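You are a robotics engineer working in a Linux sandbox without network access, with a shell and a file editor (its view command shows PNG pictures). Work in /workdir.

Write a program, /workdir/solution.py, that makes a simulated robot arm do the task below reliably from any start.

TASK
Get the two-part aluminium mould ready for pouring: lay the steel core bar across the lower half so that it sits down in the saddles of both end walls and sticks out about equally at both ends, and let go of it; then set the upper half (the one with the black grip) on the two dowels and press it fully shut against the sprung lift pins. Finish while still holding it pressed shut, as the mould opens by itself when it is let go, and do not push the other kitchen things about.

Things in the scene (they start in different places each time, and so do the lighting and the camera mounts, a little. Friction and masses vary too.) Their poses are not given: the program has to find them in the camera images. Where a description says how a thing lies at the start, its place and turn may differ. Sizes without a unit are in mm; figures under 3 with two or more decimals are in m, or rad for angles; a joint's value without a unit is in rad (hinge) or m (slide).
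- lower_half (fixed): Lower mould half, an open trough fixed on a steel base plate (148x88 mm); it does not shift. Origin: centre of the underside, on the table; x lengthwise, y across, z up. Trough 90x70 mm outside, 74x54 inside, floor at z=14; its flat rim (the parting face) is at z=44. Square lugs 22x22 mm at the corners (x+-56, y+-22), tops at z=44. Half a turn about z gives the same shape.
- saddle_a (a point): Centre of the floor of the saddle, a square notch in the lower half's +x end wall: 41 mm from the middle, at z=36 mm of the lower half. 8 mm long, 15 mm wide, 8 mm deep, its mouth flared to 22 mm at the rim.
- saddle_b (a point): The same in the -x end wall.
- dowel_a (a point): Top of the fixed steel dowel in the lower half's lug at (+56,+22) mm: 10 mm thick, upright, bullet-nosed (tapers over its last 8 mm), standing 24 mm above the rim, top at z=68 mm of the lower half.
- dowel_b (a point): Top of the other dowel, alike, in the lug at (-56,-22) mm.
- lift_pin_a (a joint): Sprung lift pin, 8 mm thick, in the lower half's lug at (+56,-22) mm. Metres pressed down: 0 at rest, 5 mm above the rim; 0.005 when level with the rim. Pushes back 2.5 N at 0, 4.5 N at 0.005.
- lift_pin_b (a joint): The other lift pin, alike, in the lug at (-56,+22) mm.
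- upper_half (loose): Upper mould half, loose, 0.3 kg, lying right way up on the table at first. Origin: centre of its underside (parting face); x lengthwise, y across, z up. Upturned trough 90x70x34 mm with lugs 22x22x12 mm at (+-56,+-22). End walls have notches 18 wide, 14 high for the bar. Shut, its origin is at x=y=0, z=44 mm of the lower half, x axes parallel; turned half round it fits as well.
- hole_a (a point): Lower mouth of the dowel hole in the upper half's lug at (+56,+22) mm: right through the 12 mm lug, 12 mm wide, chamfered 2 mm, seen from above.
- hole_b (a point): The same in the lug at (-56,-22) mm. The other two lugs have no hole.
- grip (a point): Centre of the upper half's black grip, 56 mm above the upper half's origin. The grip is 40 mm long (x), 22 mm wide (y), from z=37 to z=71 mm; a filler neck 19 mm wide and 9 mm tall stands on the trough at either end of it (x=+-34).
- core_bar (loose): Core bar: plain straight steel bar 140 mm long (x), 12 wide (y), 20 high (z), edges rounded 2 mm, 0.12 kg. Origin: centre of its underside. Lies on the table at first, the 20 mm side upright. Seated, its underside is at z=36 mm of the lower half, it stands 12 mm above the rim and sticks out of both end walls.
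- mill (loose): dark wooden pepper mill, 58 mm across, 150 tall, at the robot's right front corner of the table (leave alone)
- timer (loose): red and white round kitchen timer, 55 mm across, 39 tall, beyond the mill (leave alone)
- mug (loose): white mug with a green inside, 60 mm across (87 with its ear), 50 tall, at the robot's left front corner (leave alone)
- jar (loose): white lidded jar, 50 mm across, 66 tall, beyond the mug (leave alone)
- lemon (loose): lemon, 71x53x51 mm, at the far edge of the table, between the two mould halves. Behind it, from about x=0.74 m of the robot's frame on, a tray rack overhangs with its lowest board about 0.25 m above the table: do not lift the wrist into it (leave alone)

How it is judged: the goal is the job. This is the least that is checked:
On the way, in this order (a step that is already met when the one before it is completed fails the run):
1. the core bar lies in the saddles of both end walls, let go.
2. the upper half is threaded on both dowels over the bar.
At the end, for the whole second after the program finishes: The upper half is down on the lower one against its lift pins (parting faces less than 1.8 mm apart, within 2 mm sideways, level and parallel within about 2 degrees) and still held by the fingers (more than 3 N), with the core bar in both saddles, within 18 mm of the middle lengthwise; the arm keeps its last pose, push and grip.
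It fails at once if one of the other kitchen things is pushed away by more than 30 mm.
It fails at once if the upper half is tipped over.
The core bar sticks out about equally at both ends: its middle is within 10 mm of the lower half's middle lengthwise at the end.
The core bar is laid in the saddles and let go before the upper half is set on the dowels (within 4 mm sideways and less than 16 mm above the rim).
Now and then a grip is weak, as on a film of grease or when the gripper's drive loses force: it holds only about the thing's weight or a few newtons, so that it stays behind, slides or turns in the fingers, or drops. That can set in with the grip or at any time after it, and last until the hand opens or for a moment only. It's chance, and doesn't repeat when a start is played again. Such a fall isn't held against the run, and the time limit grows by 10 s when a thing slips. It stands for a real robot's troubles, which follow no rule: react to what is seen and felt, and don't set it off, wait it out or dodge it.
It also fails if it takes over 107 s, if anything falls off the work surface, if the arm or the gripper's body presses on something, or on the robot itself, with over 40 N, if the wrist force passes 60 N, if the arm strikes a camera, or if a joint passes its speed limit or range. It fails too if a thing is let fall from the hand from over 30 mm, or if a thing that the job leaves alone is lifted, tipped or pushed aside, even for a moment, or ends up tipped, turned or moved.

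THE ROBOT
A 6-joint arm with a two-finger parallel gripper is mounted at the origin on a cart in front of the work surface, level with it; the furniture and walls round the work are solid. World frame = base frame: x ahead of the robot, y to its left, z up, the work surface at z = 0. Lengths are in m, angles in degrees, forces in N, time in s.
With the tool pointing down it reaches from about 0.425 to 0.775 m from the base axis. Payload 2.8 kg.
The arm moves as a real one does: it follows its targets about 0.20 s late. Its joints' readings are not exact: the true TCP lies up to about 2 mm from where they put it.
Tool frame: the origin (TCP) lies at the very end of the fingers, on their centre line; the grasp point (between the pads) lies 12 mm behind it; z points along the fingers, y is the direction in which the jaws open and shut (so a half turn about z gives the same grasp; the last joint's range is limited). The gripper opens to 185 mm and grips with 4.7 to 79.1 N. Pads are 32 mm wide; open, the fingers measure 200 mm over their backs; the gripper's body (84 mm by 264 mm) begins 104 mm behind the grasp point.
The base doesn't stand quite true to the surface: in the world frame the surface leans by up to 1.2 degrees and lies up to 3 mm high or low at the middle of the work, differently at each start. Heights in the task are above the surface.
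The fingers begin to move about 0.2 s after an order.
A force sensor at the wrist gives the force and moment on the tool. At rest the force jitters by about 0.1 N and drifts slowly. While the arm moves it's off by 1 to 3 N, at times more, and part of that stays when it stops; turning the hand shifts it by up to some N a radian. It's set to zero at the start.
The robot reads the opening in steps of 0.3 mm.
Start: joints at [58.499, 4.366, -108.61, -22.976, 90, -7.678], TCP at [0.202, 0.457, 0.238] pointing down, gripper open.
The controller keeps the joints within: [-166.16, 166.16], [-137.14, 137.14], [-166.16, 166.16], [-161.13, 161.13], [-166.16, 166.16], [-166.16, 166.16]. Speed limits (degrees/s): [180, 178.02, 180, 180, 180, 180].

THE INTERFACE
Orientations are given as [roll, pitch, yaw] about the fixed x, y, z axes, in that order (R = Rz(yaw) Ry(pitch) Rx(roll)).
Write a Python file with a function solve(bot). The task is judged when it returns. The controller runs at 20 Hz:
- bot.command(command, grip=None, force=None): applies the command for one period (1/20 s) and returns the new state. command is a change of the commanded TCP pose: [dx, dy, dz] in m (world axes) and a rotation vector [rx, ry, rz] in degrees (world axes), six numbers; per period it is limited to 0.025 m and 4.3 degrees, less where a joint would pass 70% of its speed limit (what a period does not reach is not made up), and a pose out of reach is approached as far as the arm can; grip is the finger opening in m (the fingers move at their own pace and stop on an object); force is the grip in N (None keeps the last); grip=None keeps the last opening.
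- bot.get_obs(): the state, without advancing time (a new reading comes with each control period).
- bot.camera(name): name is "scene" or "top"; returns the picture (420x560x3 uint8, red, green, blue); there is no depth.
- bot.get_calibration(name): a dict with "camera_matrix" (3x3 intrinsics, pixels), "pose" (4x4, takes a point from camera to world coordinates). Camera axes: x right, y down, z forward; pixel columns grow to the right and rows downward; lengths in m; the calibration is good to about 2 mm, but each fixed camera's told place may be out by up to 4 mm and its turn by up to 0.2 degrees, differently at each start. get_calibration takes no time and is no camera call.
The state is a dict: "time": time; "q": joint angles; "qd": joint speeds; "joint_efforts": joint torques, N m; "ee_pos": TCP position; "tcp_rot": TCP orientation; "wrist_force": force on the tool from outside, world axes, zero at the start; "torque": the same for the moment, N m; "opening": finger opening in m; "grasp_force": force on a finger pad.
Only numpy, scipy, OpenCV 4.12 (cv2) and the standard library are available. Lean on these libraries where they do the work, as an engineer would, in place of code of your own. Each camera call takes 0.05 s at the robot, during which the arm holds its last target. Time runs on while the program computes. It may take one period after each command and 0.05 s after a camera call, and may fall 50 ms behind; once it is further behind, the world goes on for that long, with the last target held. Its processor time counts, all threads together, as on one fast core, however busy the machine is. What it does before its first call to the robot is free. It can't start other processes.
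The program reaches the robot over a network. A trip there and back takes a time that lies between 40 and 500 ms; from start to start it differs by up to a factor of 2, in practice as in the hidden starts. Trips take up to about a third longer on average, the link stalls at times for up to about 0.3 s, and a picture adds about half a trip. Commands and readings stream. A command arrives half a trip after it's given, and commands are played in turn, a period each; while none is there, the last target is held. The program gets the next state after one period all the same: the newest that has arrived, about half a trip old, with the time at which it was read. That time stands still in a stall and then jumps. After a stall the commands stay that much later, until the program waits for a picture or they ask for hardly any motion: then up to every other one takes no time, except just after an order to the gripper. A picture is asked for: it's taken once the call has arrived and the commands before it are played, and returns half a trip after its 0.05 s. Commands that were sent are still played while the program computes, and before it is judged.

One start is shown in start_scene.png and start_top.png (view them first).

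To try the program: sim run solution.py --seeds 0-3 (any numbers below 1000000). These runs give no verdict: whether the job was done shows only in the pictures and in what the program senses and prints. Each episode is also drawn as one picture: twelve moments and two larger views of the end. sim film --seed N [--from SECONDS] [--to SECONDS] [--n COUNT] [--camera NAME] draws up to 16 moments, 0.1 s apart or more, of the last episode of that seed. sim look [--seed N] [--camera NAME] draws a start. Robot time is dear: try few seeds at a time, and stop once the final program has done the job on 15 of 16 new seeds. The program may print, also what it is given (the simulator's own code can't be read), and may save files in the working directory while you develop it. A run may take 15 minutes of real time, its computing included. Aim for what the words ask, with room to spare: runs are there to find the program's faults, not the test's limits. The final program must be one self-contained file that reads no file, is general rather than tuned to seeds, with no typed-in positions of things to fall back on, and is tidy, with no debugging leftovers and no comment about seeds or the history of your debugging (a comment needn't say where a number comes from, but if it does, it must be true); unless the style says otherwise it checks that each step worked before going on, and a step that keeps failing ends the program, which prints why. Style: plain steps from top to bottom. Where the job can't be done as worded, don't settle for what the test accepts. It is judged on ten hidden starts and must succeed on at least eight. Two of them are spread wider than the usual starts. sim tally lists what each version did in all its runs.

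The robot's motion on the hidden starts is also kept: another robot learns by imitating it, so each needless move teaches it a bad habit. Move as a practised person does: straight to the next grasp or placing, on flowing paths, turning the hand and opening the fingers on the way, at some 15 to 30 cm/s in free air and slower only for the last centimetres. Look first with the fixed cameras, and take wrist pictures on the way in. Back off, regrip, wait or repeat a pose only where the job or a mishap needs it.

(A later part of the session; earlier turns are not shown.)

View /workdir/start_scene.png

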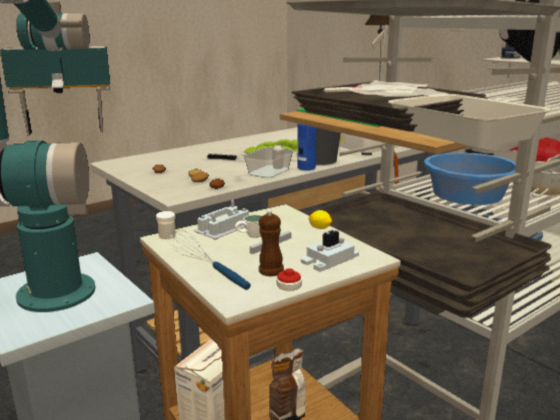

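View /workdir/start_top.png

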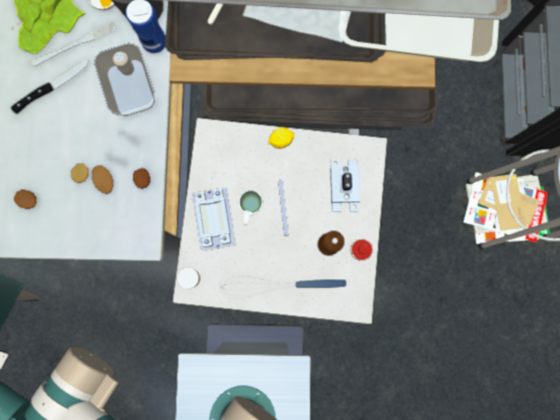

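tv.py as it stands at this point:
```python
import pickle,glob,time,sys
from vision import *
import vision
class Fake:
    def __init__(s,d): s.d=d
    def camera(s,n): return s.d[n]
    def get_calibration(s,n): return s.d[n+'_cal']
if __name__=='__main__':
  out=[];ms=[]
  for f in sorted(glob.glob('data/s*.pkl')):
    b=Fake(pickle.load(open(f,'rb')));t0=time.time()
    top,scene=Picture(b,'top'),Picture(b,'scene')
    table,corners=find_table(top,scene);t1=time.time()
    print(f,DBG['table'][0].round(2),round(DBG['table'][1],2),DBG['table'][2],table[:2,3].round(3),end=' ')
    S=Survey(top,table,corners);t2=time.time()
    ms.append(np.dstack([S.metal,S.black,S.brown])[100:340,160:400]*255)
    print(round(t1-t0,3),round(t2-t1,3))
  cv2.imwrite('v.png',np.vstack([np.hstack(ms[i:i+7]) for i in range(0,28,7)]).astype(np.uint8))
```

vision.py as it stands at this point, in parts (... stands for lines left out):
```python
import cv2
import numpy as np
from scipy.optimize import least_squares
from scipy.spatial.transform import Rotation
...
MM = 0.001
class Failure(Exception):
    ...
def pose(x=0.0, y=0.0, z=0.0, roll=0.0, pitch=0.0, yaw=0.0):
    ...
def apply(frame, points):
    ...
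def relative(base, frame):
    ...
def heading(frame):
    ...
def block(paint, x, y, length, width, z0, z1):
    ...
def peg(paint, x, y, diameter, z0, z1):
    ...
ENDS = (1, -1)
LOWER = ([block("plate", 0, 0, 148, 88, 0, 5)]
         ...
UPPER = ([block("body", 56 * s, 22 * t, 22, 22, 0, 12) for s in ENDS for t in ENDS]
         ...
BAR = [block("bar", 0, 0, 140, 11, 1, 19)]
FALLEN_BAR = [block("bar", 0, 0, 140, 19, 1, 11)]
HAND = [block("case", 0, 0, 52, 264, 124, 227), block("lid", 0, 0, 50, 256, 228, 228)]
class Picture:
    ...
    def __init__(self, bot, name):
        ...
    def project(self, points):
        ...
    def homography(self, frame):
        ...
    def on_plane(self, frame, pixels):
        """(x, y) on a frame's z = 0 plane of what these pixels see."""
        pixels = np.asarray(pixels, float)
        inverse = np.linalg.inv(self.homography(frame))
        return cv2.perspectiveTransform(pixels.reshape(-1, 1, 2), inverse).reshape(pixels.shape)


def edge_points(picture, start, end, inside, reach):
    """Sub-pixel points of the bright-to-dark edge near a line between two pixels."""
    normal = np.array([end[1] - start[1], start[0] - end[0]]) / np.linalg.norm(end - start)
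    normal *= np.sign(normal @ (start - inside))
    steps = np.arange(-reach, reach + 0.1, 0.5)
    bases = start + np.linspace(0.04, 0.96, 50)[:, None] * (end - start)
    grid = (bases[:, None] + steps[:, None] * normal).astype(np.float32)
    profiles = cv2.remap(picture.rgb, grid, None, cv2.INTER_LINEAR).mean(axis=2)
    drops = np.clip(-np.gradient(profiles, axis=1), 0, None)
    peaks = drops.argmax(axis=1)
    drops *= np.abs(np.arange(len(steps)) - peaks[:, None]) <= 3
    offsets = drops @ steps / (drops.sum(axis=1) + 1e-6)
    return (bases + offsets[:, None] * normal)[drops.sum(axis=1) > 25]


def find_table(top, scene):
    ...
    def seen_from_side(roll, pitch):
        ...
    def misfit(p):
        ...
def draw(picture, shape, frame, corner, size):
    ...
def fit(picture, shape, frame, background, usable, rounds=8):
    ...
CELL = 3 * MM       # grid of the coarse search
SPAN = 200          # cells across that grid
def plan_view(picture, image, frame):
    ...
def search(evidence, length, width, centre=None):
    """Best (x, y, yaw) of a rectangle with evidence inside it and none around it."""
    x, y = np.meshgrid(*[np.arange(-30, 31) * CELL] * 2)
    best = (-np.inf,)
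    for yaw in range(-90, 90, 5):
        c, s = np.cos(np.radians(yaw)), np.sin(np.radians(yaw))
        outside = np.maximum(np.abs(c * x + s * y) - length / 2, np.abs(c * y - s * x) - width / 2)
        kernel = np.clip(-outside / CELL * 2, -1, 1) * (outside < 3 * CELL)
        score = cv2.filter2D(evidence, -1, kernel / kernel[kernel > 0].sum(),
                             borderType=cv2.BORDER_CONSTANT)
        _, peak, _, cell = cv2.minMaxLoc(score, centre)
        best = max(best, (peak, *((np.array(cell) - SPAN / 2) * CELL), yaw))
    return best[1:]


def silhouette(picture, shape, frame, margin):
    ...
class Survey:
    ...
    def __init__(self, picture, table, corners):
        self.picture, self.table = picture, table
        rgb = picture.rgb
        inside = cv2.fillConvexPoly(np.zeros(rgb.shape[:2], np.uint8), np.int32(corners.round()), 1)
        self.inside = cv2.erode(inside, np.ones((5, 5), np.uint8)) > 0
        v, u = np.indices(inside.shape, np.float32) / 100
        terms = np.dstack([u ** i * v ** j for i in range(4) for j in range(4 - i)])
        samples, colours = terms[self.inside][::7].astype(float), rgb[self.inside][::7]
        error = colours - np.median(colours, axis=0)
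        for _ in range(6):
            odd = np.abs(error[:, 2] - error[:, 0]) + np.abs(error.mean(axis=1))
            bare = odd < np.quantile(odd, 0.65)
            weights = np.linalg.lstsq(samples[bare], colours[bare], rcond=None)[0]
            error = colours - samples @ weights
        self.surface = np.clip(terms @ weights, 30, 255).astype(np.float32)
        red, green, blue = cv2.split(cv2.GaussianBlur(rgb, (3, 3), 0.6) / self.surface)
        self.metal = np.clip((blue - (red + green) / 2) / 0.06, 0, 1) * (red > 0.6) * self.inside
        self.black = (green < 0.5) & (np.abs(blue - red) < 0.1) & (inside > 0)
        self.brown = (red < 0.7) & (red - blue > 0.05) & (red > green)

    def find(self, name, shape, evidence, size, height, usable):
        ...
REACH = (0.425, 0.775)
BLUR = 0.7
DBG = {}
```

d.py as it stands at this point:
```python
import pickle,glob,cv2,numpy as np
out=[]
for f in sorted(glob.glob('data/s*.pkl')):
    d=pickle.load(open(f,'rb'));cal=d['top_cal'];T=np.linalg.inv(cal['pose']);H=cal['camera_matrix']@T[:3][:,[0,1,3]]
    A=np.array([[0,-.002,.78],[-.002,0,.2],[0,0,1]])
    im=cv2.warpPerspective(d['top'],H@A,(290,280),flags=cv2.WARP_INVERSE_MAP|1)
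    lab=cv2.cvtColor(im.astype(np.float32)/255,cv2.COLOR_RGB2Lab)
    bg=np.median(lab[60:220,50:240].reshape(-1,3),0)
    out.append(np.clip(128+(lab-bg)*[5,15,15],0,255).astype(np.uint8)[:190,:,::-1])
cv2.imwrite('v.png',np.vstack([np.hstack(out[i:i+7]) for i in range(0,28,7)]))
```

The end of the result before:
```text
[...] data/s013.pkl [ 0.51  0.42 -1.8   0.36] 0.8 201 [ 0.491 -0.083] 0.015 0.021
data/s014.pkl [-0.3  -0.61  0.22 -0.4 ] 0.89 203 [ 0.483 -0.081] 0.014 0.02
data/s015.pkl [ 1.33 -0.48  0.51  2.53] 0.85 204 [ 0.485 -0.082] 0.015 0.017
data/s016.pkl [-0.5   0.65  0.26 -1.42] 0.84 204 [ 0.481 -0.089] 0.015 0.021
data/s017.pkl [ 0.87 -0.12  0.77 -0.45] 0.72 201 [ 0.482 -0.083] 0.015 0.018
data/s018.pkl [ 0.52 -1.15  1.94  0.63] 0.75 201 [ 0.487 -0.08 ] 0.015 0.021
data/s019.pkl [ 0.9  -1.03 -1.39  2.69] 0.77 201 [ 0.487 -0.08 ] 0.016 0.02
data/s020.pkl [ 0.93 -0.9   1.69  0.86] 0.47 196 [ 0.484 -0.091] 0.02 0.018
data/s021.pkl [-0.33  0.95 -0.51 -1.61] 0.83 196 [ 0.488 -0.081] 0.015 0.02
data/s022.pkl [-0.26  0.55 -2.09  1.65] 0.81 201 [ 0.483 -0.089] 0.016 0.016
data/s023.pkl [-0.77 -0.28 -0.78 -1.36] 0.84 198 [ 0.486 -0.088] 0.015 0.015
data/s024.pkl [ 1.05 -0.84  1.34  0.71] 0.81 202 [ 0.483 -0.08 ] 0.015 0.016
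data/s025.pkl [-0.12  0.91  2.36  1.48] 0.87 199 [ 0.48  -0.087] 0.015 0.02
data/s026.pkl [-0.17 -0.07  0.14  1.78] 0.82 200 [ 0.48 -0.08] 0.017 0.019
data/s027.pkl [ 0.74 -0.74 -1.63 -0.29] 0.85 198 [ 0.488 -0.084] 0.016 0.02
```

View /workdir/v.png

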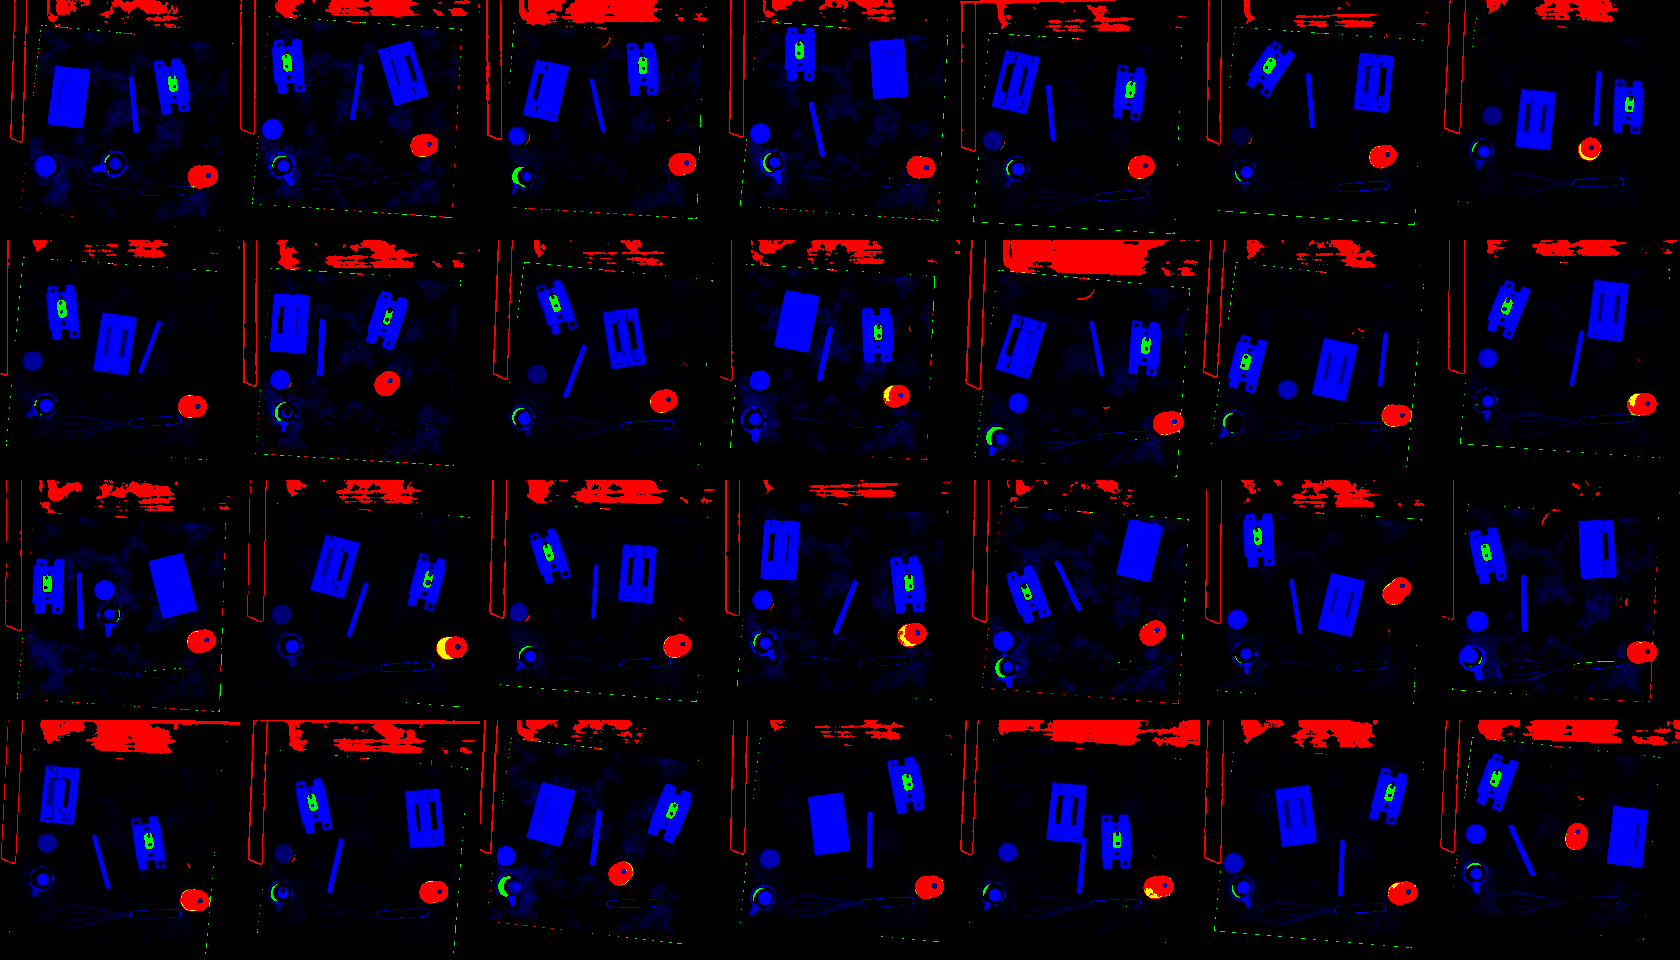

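```bash
cd /workdir; cat > t2.py <<'E'
from tv import *
out=[]
for s in (11,20,2):
    b=Fake(pickle.load(open('data/s%03d.pkl'%s,'rb')))
    top,scene=Picture(b,'top'),Picture(b,'scene')
    table,corners=find_table(top,scene)
    a=cv2.resize(top.rgb[100:340,160:420,::-1].astype(np.uint8),None,fx=2.5,fy=2.5)
    cv2.polylines(a,[np.int32((corners-[160,100]+.5)*2.5)],True,(0,0,255))
    c=cv2.resize(scene.rgb[170:320,135:395,::-1].astype(np.uint8),None,fx=2.5,fy=2.5)
    for p in np.vstack(DBG['table'][3]): cv2.circle(c,np.int32((p-[135,170]+.5)*2.5),1,(0,0,255),-1)
    out.append(np.vstack([a,c]))
cv2.imwrite('v.png',np.hstack(out))
E
python3 t2.py
```

View /workdir/v.png

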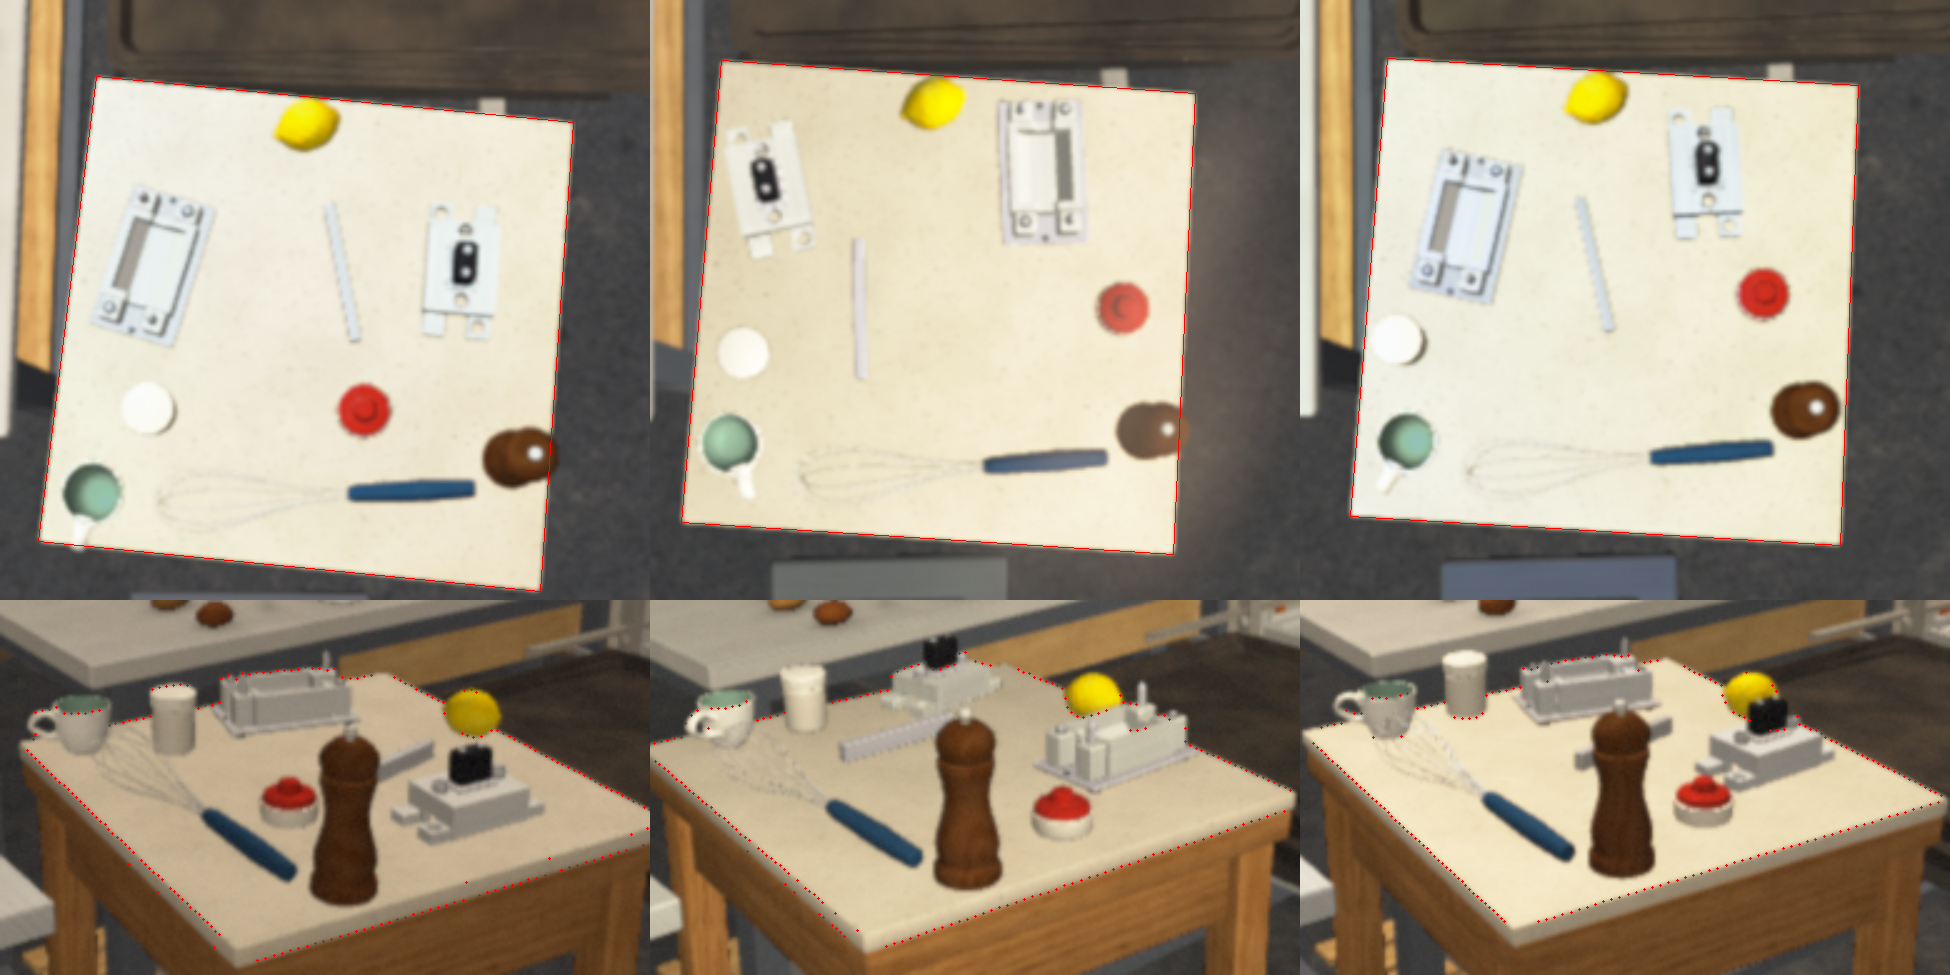

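```bash
cd /workdir; python3 - <<'E'
s=open('vision.py').read()
a=s.index('def edge_points');b=s.index('def draw(')
s=s[:a]+'''def edge_points(image, start, end, inside):
    """Sub-pixel points where an image falls most steeply, going out over a line of pixels."""
    normal = np.array([end[1] - start[1], start[0] - end[0]]) / np.linalg.norm(end - start)
    normal *= np.sign(normal @ (start - inside))
    steps = np.arange(-10, 10.1, 0.5)
    bases = start + np.linspace(0.04, 0.96, 60)[:, None] * (end - start)
    grid = (bases[:, None] + steps[:, None] * normal).astype(np.float32)
    drops = np.clip(-np.gradient(cv2.remap(image, grid, None, cv2.INTER_LINEAR), axis=1), 0, None)
    drops *= np.abs(np.arange(len(steps)) - drops.argmax(axis=1)[:, None]) <= 3
    return bases + (drops @ steps / (drops.sum(axis=1) + 1e-6))[:, None] * normal


def find_corners(top):
    """Pixels of the table's four corners in the top picture."""
    grey = top.rgb.mean(axis=2)
    _, bright = cv2.threshold(grey.astype(np.uint8), 0, 1, cv2.THRESH_OTSU)
    bright = cv2.morphologyEx(bright, cv2.MORPH_OPEN, np.ones((9, 9), np.uint8))
    outlines, _ = cv2.findContours(bright, cv2.RETR_EXTERNAL, cv2.CHAIN_APPROX_SIMPLE)
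    ahead = tuple(top.project([np.mean(REACH), 0, 0]))
    outline = max(outlines, key=lambda c: cv2.pointPolygonTest(cv2.convexHull(c), ahead, True))
    rough = cv2.boxPoints(cv2.minAreaRect(outline)).astype(float)
    lines = []
    for i in range(4):
        points = edge_points(grey, rough[i - 1], rough[i], rough.mean(axis=0))
        dx, dy, x, y = cv2.fitLine(points, cv2.DIST_WELSCH, 0.5, 0.01, 0.01).ravel()
        lines.append(np.cross([x, y, 1], [x + dx, y + dy, 1]))
    corners = np.cross(lines, np.roll(lines, -1, axis=0))
    return corners[:, :2] / corners[:, 2:]


def find_table(top, corners, scene):
    """The table's frame, z square to the surface, from the run of its edges in both views.

    From the side, the far edges show against the dark room, and the near ones show best
    at the underside of the pale slab, against the wooden frame.
    """
    middle = top.on_plane(pose(), corners).mean(axis=0)

    def seen_from_side(roll, pitch, depth):
        table = pose(*middle, 0, roll, pitch)
        return scene.project(apply(table, np.c_[top.on_plane(table, corners), np.full(4, -depth)]))

    level = seen_from_side(0, 0, 0)
    centre = level.mean(axis=0)
    near = [level[i - 1, 1] + level[i, 1] > 2 * centre[1] for i in range(4)]
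    grey, paleness = scene.rgb.mean(axis=2), scene.rgb[..., 2] / (scene.rgb[..., 0] + 20)
    edges = [edge_points(paleness, level[i - 1] + [0, 4], level[i] + [0, 4], centre) if near[i]
             else edge_points(grey, level[i - 1], level[i], centre) for i in range(4)]

    def misfit(unknowns):
        roll, pitch, slab, *shift = unknowns
        outlines = seen_from_side(roll, pitch, 0), seen_from_side(roll, pitch, slab * MM)
        errors = [unknowns / [1.5, 1.5, 100, 4, 4]]
        for i, points in enumerate(edges):
            ends = outlines[int(near[i])] + shift
            dx, dy = ends[i] - ends[i - 1]
            errors.append((points - ends[i]) @ [dy, -dx] / np.hypot(dx, dy))
        return np.concatenate(errors)

    unknowns = np.zeros(5)
    for loss in "soft_l1", "cauchy":
        res = least_squares(misfit, unknowns, loss=loss, f_scale=0.4, xtol=1e-3)
        unknowns = res.x
    DBG['table'] = res.x, np.mean(np.abs(res.fun) < .6), len(res.fun), edges
    return pose(*middle, 0, *np.clip(unknowns[:2], -MAX_LEAN, MAX_LEAN))


'''+s[b:]+'MAX_LEAN=1.2\n'
s=s.replace("& (inside > 0)","& self.inside")
open('vision.py','w').write(s)
E
cat > t3.py <<'E'
from tv import *
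out=[];acc={'u':[],'l':[],'b':[]}
for f in sorted(glob.glob('data/s*.pkl')):
    b=Fake(pickle.load(open(f,'rb')));t0=time.time()
    top,scene=Picture(b,'top'),Picture(b,'scene')
    corners=find_corners(top);table=find_table(top,corners,scene)
    print(f[6:9],DBG['table'][0].round(2),round(DBG['table'][1],2),end=' ')
    S=Survey(top,table,corners)
    us=np.ones_like(S.inside)
    for k,shape,ev,size,h in (('u',UPPER,S.metal+4*S.black,(128,68),.03),('l',LOWER,S.metal,(148,88),.01),('b',BAR,S.metal,(140,14),.012)):
        if k=='u':
            x,y,_=search(plan_view(top,S.black&~S.brown,table@pose(z=.06)),42,24)
            near=silhouette(top,[peg('',0,0,170,0,40)],table@pose(x,y),0)
            fr,m=S.find(k,shape,np.maximum(S.metal,S.black)*near,size,h,us)
        else: fr,m=S.find(k,shape,ev,size,h,us)
        us=us&~silhouette(top,shape,fr,1)
        print(k,(fr[:2,3]*1000).round(0),round(heading(fr),1),round(m,2),DBG['fit'][3],end=' | ')
        seen,model,used,_=DBG['fit']
        if len(acc[k])<8:
            im=np.zeros((85,130,3),np.uint8);h_,w_=seen.shape[:2];w_=min(w_,65);h_=min(h_,85)
            im[:h_,:w_]=seen[:h_,:w_];im[:h_,65:65+w_]=np.clip(model,0,255)[:h_,:w_];acc[k].append(im)
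    print(round(time.time()-t0,2))
im=np.vstack([np.hstack(acc[k][i:i+4]) for k in 'ul' for i in (0,4)]+[np.hstack(acc['b'][:4])])
cv2.imwrite('v.png',cv2.resize(im[...,::-1],None,fx=3.7,fy=3.7,interpolation=2))
E
OMP_NUM_THREADS=1 python3 t3.py
```

View /workdir/v.png

```text
000 [ 0.78  0.3  15.94 -0.38 -1.48] 0.85 u [ 507. -274.] 88.7 0.02 11 | l [551.  29.] 86.8 0.19 11 | b [ 562. -163.] 87.8 0.1 11 | 0.4
001 [ 0.06  0.94 16.98  2.63 -0.03] 0.78 u [540.  11.] 86.8 0.01 11 | l [ 574. -152.] 84.7 0.3 11 | b [637.  70.] 77.6 0.04 11 | 0.37
002 [ 1.07 -0.32 16.07 -2.36  0.23] 0.77 u [ 545. -262.] 83.0 0.01 11 | l [554.  22.] 83.5 0.18 11 | b [ 596. -170.] -82.7 0.03 11 | 0.37
003 [ 0.38 -1.32 14.81 -1.15  1.51] 0.76 u [573. -63.] -87.4 0.01 11 | l [ 601. -233.] -89.9 0.22 11 | b [623.  39.] 85.3 0.08 11 | 0.38
004 [-2.900e-01  7.400e-01  1.653e+01  8.300e-01  1.000e-02] 0.81 u [ 502. -288.] 89.1 0.02 11 | l [599.  45.] 83.0 0.1 11 | b [ 554. -188.] 88.5 0.0 11 | 0.38
005 [ 0.93 -0.02 16.13 -0.76  0.96] 0.8 u [551. -34.] 86.8 0.09 11 | l [ 606. -228.] 80.0 0.27 11 | b [622.  35.] -77.5 0.03 11 | 0.38
006 [ 0.08  0.91 14.64 -1.28 -2.93] 0.85 u [ 459. -321.] -83.1 0.07 11 | l [462.  16.] 84.5 0.17 11 | b [ 528. -234.] 84.6 0.04 11 | 0.38
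007 [ 1.12 -0.41 14.62  0.7  -0.19] 0.82 u [524. -56.] -87.4 0.13 11 | l [551. -18.] 89.0 0.14 11 | b [ 541. -121.] 63.5 0.15 11 | 0.38
008 [-0.11  0.38 14.63  1.63  0.28] 0.77 u [ 507. -234.] 76.8 0.07 11 | l [583.  61.] 84.7 0.24 11 | b [ 578. -125.] 87.6 0.03 11 | 0.39
009 [-0.24  0.66 16.22 -2.77 -0.17] 0.84 u [561. -42.] 89.6 0.06 11 | l [534. -88.] 80.3 0.23 11 | b [632.  30.] 81.2 0.0 11 | 0.37
010 [ 0.43  0.87 15.64  0.66 -1.9 ] 0.83 u [ 469. -264.] 74.2 0.1 11 | l [573. -16.] 77.8 0.35 11 | b [ 527. -166.] -84.6 0.04 11 | 0.39
011 [ 1.34 -0.24 19.48 -2.54 -1.34] 0.43 u [ 469. -310.] -77.3 0.03 11 | l [545.  39.] 85.4 0.14 3 | b [ 513. -192.] 87.2 0.02 11 | 0.36
012 [-0.53 -0.9  16.46  0.87  1.53] 0.83 u [410.  49.] 83.7 0.14 11 | l [ 472. -139.] -89.1 0.3 11 | b [434.  59.] 57.1 0.33 11 | 0.39
013 [ 0.36  0.59 17.25 -1.78  0.16] 0.79 u [541. -19.] 72.5 0.0 11 | l [ 582. -159.] 84.4 0.25 11 | b [578.  40.] -88.0 0.14 11 | 0.39
014 [-0.32 -0.53 15.49  0.32 -0.5 ] 0.88 u [475.  11.] 86.2 0.18 11 | l [ 527. -173.] 83.8 0.26 11 | b [569.  82.] 79.7 0.07 11 | 0.38
015 [ 1.17 -0.29 17.16  0.5   2.24] 0.86 u [ 474. -306.] -75.0 0.04 11 | l [557. -12.] 88.0 0.19 11 | b [ 517. -202.] 86.5 0.03 11 | 0.38
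016 [-0.24  0.3  12.42  0.22 -1.01] 0.84 u [532. -28.] 85.3 0.12 11 | l [ 524. -137.] 83.7 0.43 11 | b [616.  37.] 76.5 0.02 11 | 0.42
017 [ 0.88 -0.15 15.8   0.7  -0.46] 0.81 u [ 426. -316.] 86.6 0.18 11 | l [589.  41.] 84.2 0.19 11 | b [ 513. -219.] 81.2 0.03 11 | 0.43
018 [ 0.31 -0.92 17.64  2.19  0.18] 0.75 u [418.  49.] 71.9 0.03 11 | l [ 611. -230.] 84.1 0.26 11 | b [539.  43.] -87.5 0.06 11 | 0.41
019 [ 0.71 -0.7  17.84 -1.31  2.35] 0.8 u [561.  -4.] 89.3 0.06 11 | l [470. -94.] 83.8 0.26 11 | b [633.  48.] 88.3 0.02 11 | 0.42
020 [-0.7  -0.64 14.74 -0.14 -1.02] 0.74 u [537.   2.] 84.4 0.07 11 | l [ 606. -230.] 86.5 0.04 11 | b [383.  66.] 84.5 0.14 11 | 0.43
021 [-0.54  1.14 17.46 -0.61 -1.91] 0.8 u [ 430. -240.] 86.4 0.02 11 | l [607.  51.] 84.6 0.28 11 | b [ 478. -132.] -80.8 0.04 11 | 0.41
022 [-0.1   0.42 13.66 -1.89  1.88] 0.8 u [522. -40.] 82.0 0.0 11 | l [ 548. -241.] 83.0 0.23 11 | b [570.  27.] 84.4 0.02 11 | 0.42
023 [-0.61 -0.38 14.97 -0.61 -1.17] 0.81 u [285.  49.] 82.7 0.07 11 | l [536. -10.] 83.2 0.2 11 | b [ 537. -240.] 81.7 0.08 11 | 0.41
024 [ 0.98 -0.79 16.37  1.32  0.56] 0.8 u [ 537. -301.] 87.3 0.01 11 | l [501. -63.] 88.0 0.24 11 | b [ 595. -237.] 79.9 -0.0 11 | 0.42
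025 [-0.11  0.9  16.39  2.33  1.46] 0.86 u [ 405. -268.] -87.6 0.07 11 | l [522. -92.] 86.3 0.31 11 | b [ 523. -123.] 86.7 0.5 11 | 0.39
026 [-0.22  0.05 16.39  0.37  1.62] 0.82 u [ 540. -316.] 78.5 0.02 11 | l [541. -41.] 82.1 0.11 11 | b [ 604. -228.] -82.6 0.0 11 | 0.4
027 [ 0.75 -0.8  15.2  -1.77 -0.27] 0.82 u [544.  -7.] -89.8 0.02 11 | l [ 501. -228.] 88.2 0.14 11 | b [578.  51.] 72.7 0.54 11 | 0.4
```

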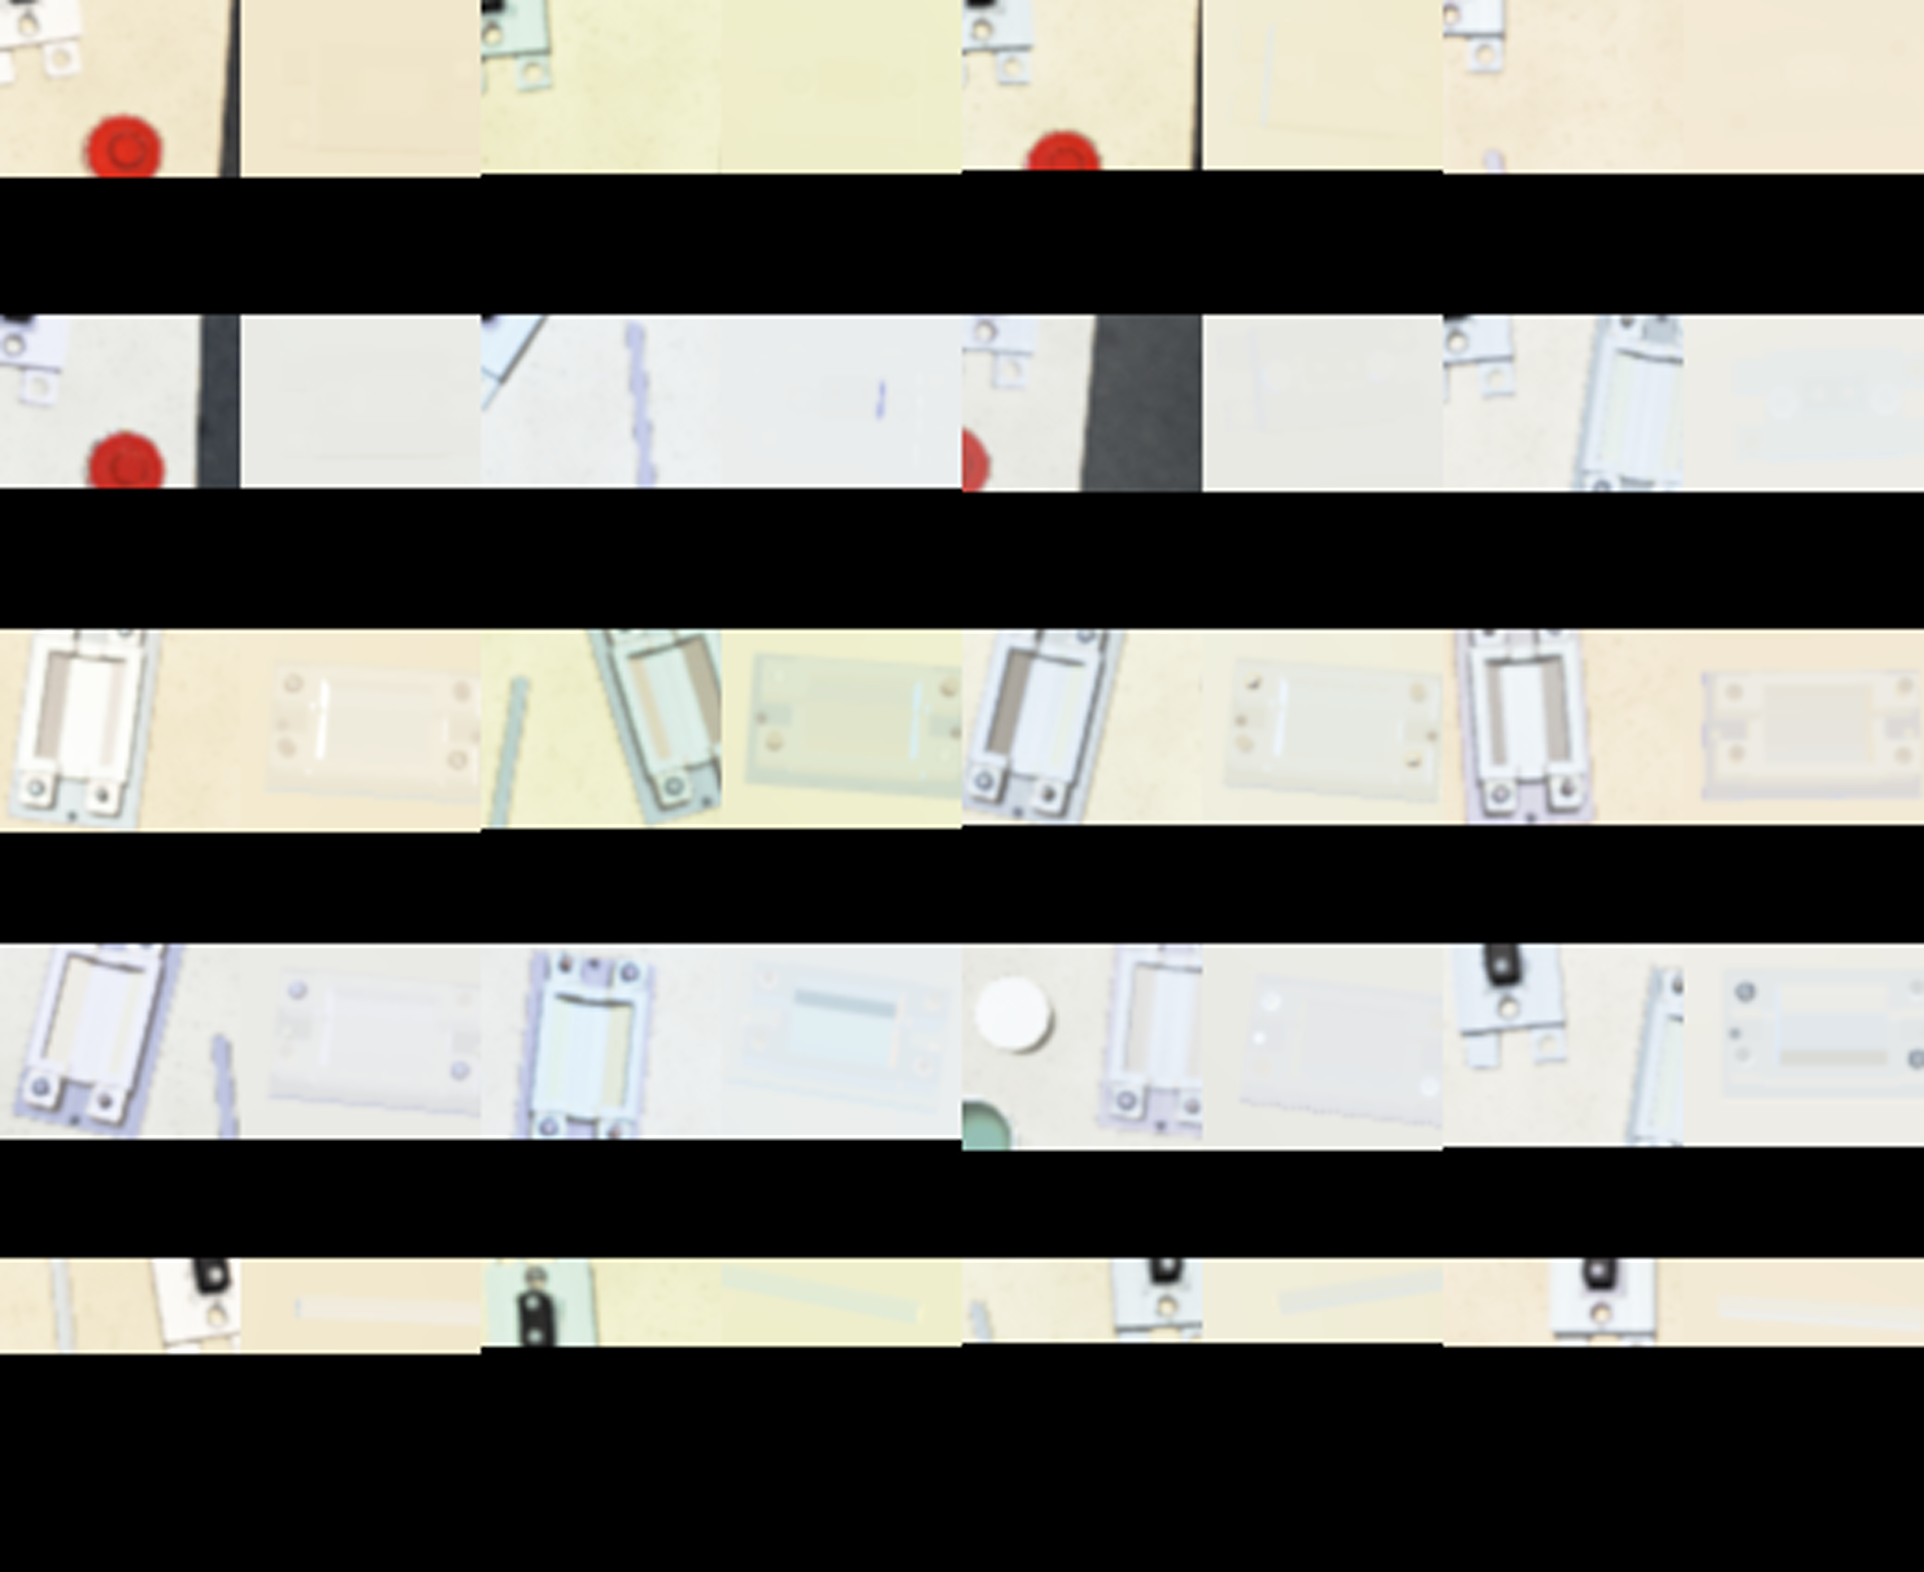

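```bash
cd /workdir; python3 - <<'E'
s=open('vision.py').read()
s=s.replace("np.abs(c * x + s * y) - length / 2, np.abs(c * y - s * x) - width / 2)","np.abs(c * x + s * y) - length * MM / 2,\n                             np.abs(c * y - s * x) - width * MM / 2)")
s=s.replace("""    grey, paleness = scene.rgb.mean(axis=2), scene.rgb[..., 2] / (scene.rgb[..., 0] + 20)
""","""    red, grey, blue = cv2.split(scene.rgb)
    surface = cv2.fillConvexPoly(np.zeros(grey.shape, np.uint8), np.int32(level), 1) > 0
    paleness = blue - red * np.median(blue[surface] / (red[surface] + 1))
""")
open('vision.py','w').write(s)
E
sed -i 's/^out=/np.set_printoptions(suppress=True)\nout=/' t3.py; OMP_NUM_THREADS=1 python3 t3.py
```

View /workdir/v.png

```text
000 [ 0.76  0.27 15.26 -0.49 -1.48] 0.85 u [ 587. -190.] 9.0 0.89 11 | l [561.  64.] -6.7 0.85 3 | b [540. -97.] 5.3 0.75 6 | 0.43
001 [ 0.08  0.92 16.41  2.65 -0.01] 0.77 u [608.  91.] 3.7 0.92 10 | l [ 587. -192.] 15.4 0.95 3 | b [536. -75.] -10.1 0.94 6 | 0.4
002 [ 1.04 -0.32 15.54 -2.47  0.21] 0.76 u [ 612. -184.] 1.6 0.92 11 | l [565.  60.] -14.1 0.94 3 | b [520. -72.] 11.1 0.82 8 | 0.4
003 [ 0.36 -1.32 14.21 -1.22  1.5 ] 0.76 u [651.  23.] -0.9 0.9 11 | l [ 612. -199.] 2.9 0.9 3 | b [460. -16.] 11.7 0.89 8 | 0.41
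004 [-0.32  0.73 16.13  0.73 -0.02] 0.75 u [ 574. -207.] -8.1 0.94 11 | l [612.  74.] -14.7 0.85 3 | b [529. -11.] 3.8 0.93 5 | 0.41
005 [ 0.93 -0.06 15.78 -0.82  0.96] 0.75 u [627.  45.] -33.6 0.91 6 | l [ 588. -218.] -7.5 0.89 4 | b [543. -55.] 3.9 0.9 3 | 0.39
006 [ 0.09  0.89 14.01 -1.31 -2.93] 0.87 u [ 515. -254.] -2.2 0.93 11 | l [479. -22.] -4.1 0.87 4 | b [ 536. -177.] -2.3 0.88 7 | 0.4
007 [ 1.12 -0.43 14.17  0.64 -0.19] 0.82 u [596.  38.] 5.0 0.92 11 | l [516. -89.] -9.2 0.93 5 | b [ 504. -173.] -22.0 0.97 8 | 0.41
008 [-0.14  0.36 14.27  1.53  0.24] 0.63 u [ 595. -158.] -19.8 0.91 7 | l [595.  89.] -4.7 0.85 1 | b [528.   9.] -3.6 0.9 3 | 0.36
009 [-0.25  0.64 15.57 -2.84 -0.18] 0.85 u [623.  50.] 20.7 0.86 11 | l [ 548. -122.] 9.5 0.89 3 | b [459.   3.] -19.7 0.97 9 | 0.38
010 [ 0.44  0.86 15.3   0.65 -1.89] 0.83 u [ 546. -192.] 0.3 0.95 7 | l [589.  10.] -12.1 0.9 3 | b [500. -60.] -13.8 0.93 4 | 0.35
011 [-0.25 -0.43 15.96  0.33  1.86] 0.77 u [ 535. -230.] -3.5 0.91 11 | l [539.  73.] -16.1 0.93 3 | b [ 533. -115.] 11.3 0.79 8 | 0.37
012 [-0.54 -0.89 15.99  0.86  1.51] 0.83 u [475.  98.] -12.0 0.93 8 | l [ 468. -122.] -11.1 0.89 3 | b [ 494. -242.] -5.8 0.91 9 | 0.37
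013 [ 0.36  0.57 16.77 -1.82  0.14] 0.78 u [609.  59.] -22.4 0.92 11 | l [ 602. -190.] -8.1 0.86 3 | b [ 482. -109.] -12.3 0.82 3 | 0.36
014 [-0.32 -0.54 15.2   0.3  -0.51] 0.88 u [541. 103.] -2.6 0.93 11 | l [ 539. -203.] 12.7 0.92 4 | b [505.  27.] 0.8 0.9 11 | 0.38
015 [ 1.18 -0.29 16.72  0.52  2.24] 0.86 u [ 534. -233.] -15.2 0.94 11 | l [576.  -7.] -15.7 0.87 2 | b [462. -62.] -19.0 0.89 11 | 0.39
016 [-0.24  0.3  11.84  0.22 -1.01] 0.84 u [593.  53.] 18.4 0.9 11 | l [ 547. -170.] -5.2 0.91 2 | b [501. -61.] -3.1 0.82 11 | 0.35
017 [ 0.88 -0.16 15.2   0.7  -0.45] 0.8 u [ 507. -239.] 4.1 0.93 9 | l [602.  74.] -4.6 0.91 3 | b [453. -85.] -22.9 0.94 8 | 0.37
018 [ 0.29 -0.94 17.09  2.1   0.19] 0.75 u [506.  67.] 20.6 0.93 11 | l [ 618. -216.] -14.4 0.91 2 | b [526. -32.] 24.7 0.87 3 | 0.38
019 [ 0.71 -0.72 17.34 -1.33  2.36] 0.8 u [651.  74.] 2.0 0.89 11 | l [ 482. -130.] -15.0 0.91 3 | b [479. -15.] 8.1 0.89 4 | 0.35
020 [-0.68 -0.65 14.46 -0.1  -1.01] 0.73 u [601.  82.] 10.9 0.93 11 | l [ 617. -193.] 0.9 0.91 3 | b [478.  -7.] 0.5 0.5 11 | 0.38
021 [-0.52  1.14 17.01 -0.54 -1.89] 0.8 u [ 505. -157.] 9.6 0.96 10 | l [625.  72.] -4.0 0.92 4 | b [454. -40.] 17.1 0.96 7 | 0.36
022 [-0.12  0.4  13.31 -1.98  1.86] 0.77 u [591.  41.] 12.5 0.89 11 | l [ 565. -242.] 5.3 0.88 2 | b [437. -16.] -11.9 0.9 10 | 0.38
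023 [-0.62 -0.41 14.42 -0.67 -1.14] 0.81 u [ 555. -276.] -20.6 0.94 9 | l [546.  24.] -13.5 0.93 4 | b [486. -92.] -6.8 0.71 7 | 0.38
024 [ 0.97 -0.79 15.83  1.31  0.55] 0.79 u [ 613. -225.] 11.0 0.9 11 | l [517. -33.] 8.0 0.86 3 | b [ 475. -134.] -0.4 0.83 11 | 0.38
025 [-0.12  0.89 15.93  2.29  1.45] 0.86 u [ 474. -181.] 2.9 0.95 7 | l [548. -58.] -4.3 0.93 4 | b [411. -98.] -3.8 0.91 5 | 0.37
026 [-0.24  0.03 15.98  0.32  1.61] 0.81 u [ 601. -251.] -15.6 0.93 11 | l [554. -17.] 7.1 0.91 4 | b [ 421. -131.] -3.0 0.94 4 | 0.38
027 [ 0.75 -0.8  14.74 -1.72 -0.25] 0.82 u [623.  70.] -18.2 0.92 11 | l [ 492. -267.] -6.0 0.94 3 | b [449.   2.] 26.2 0.85 4 | 0.38
```

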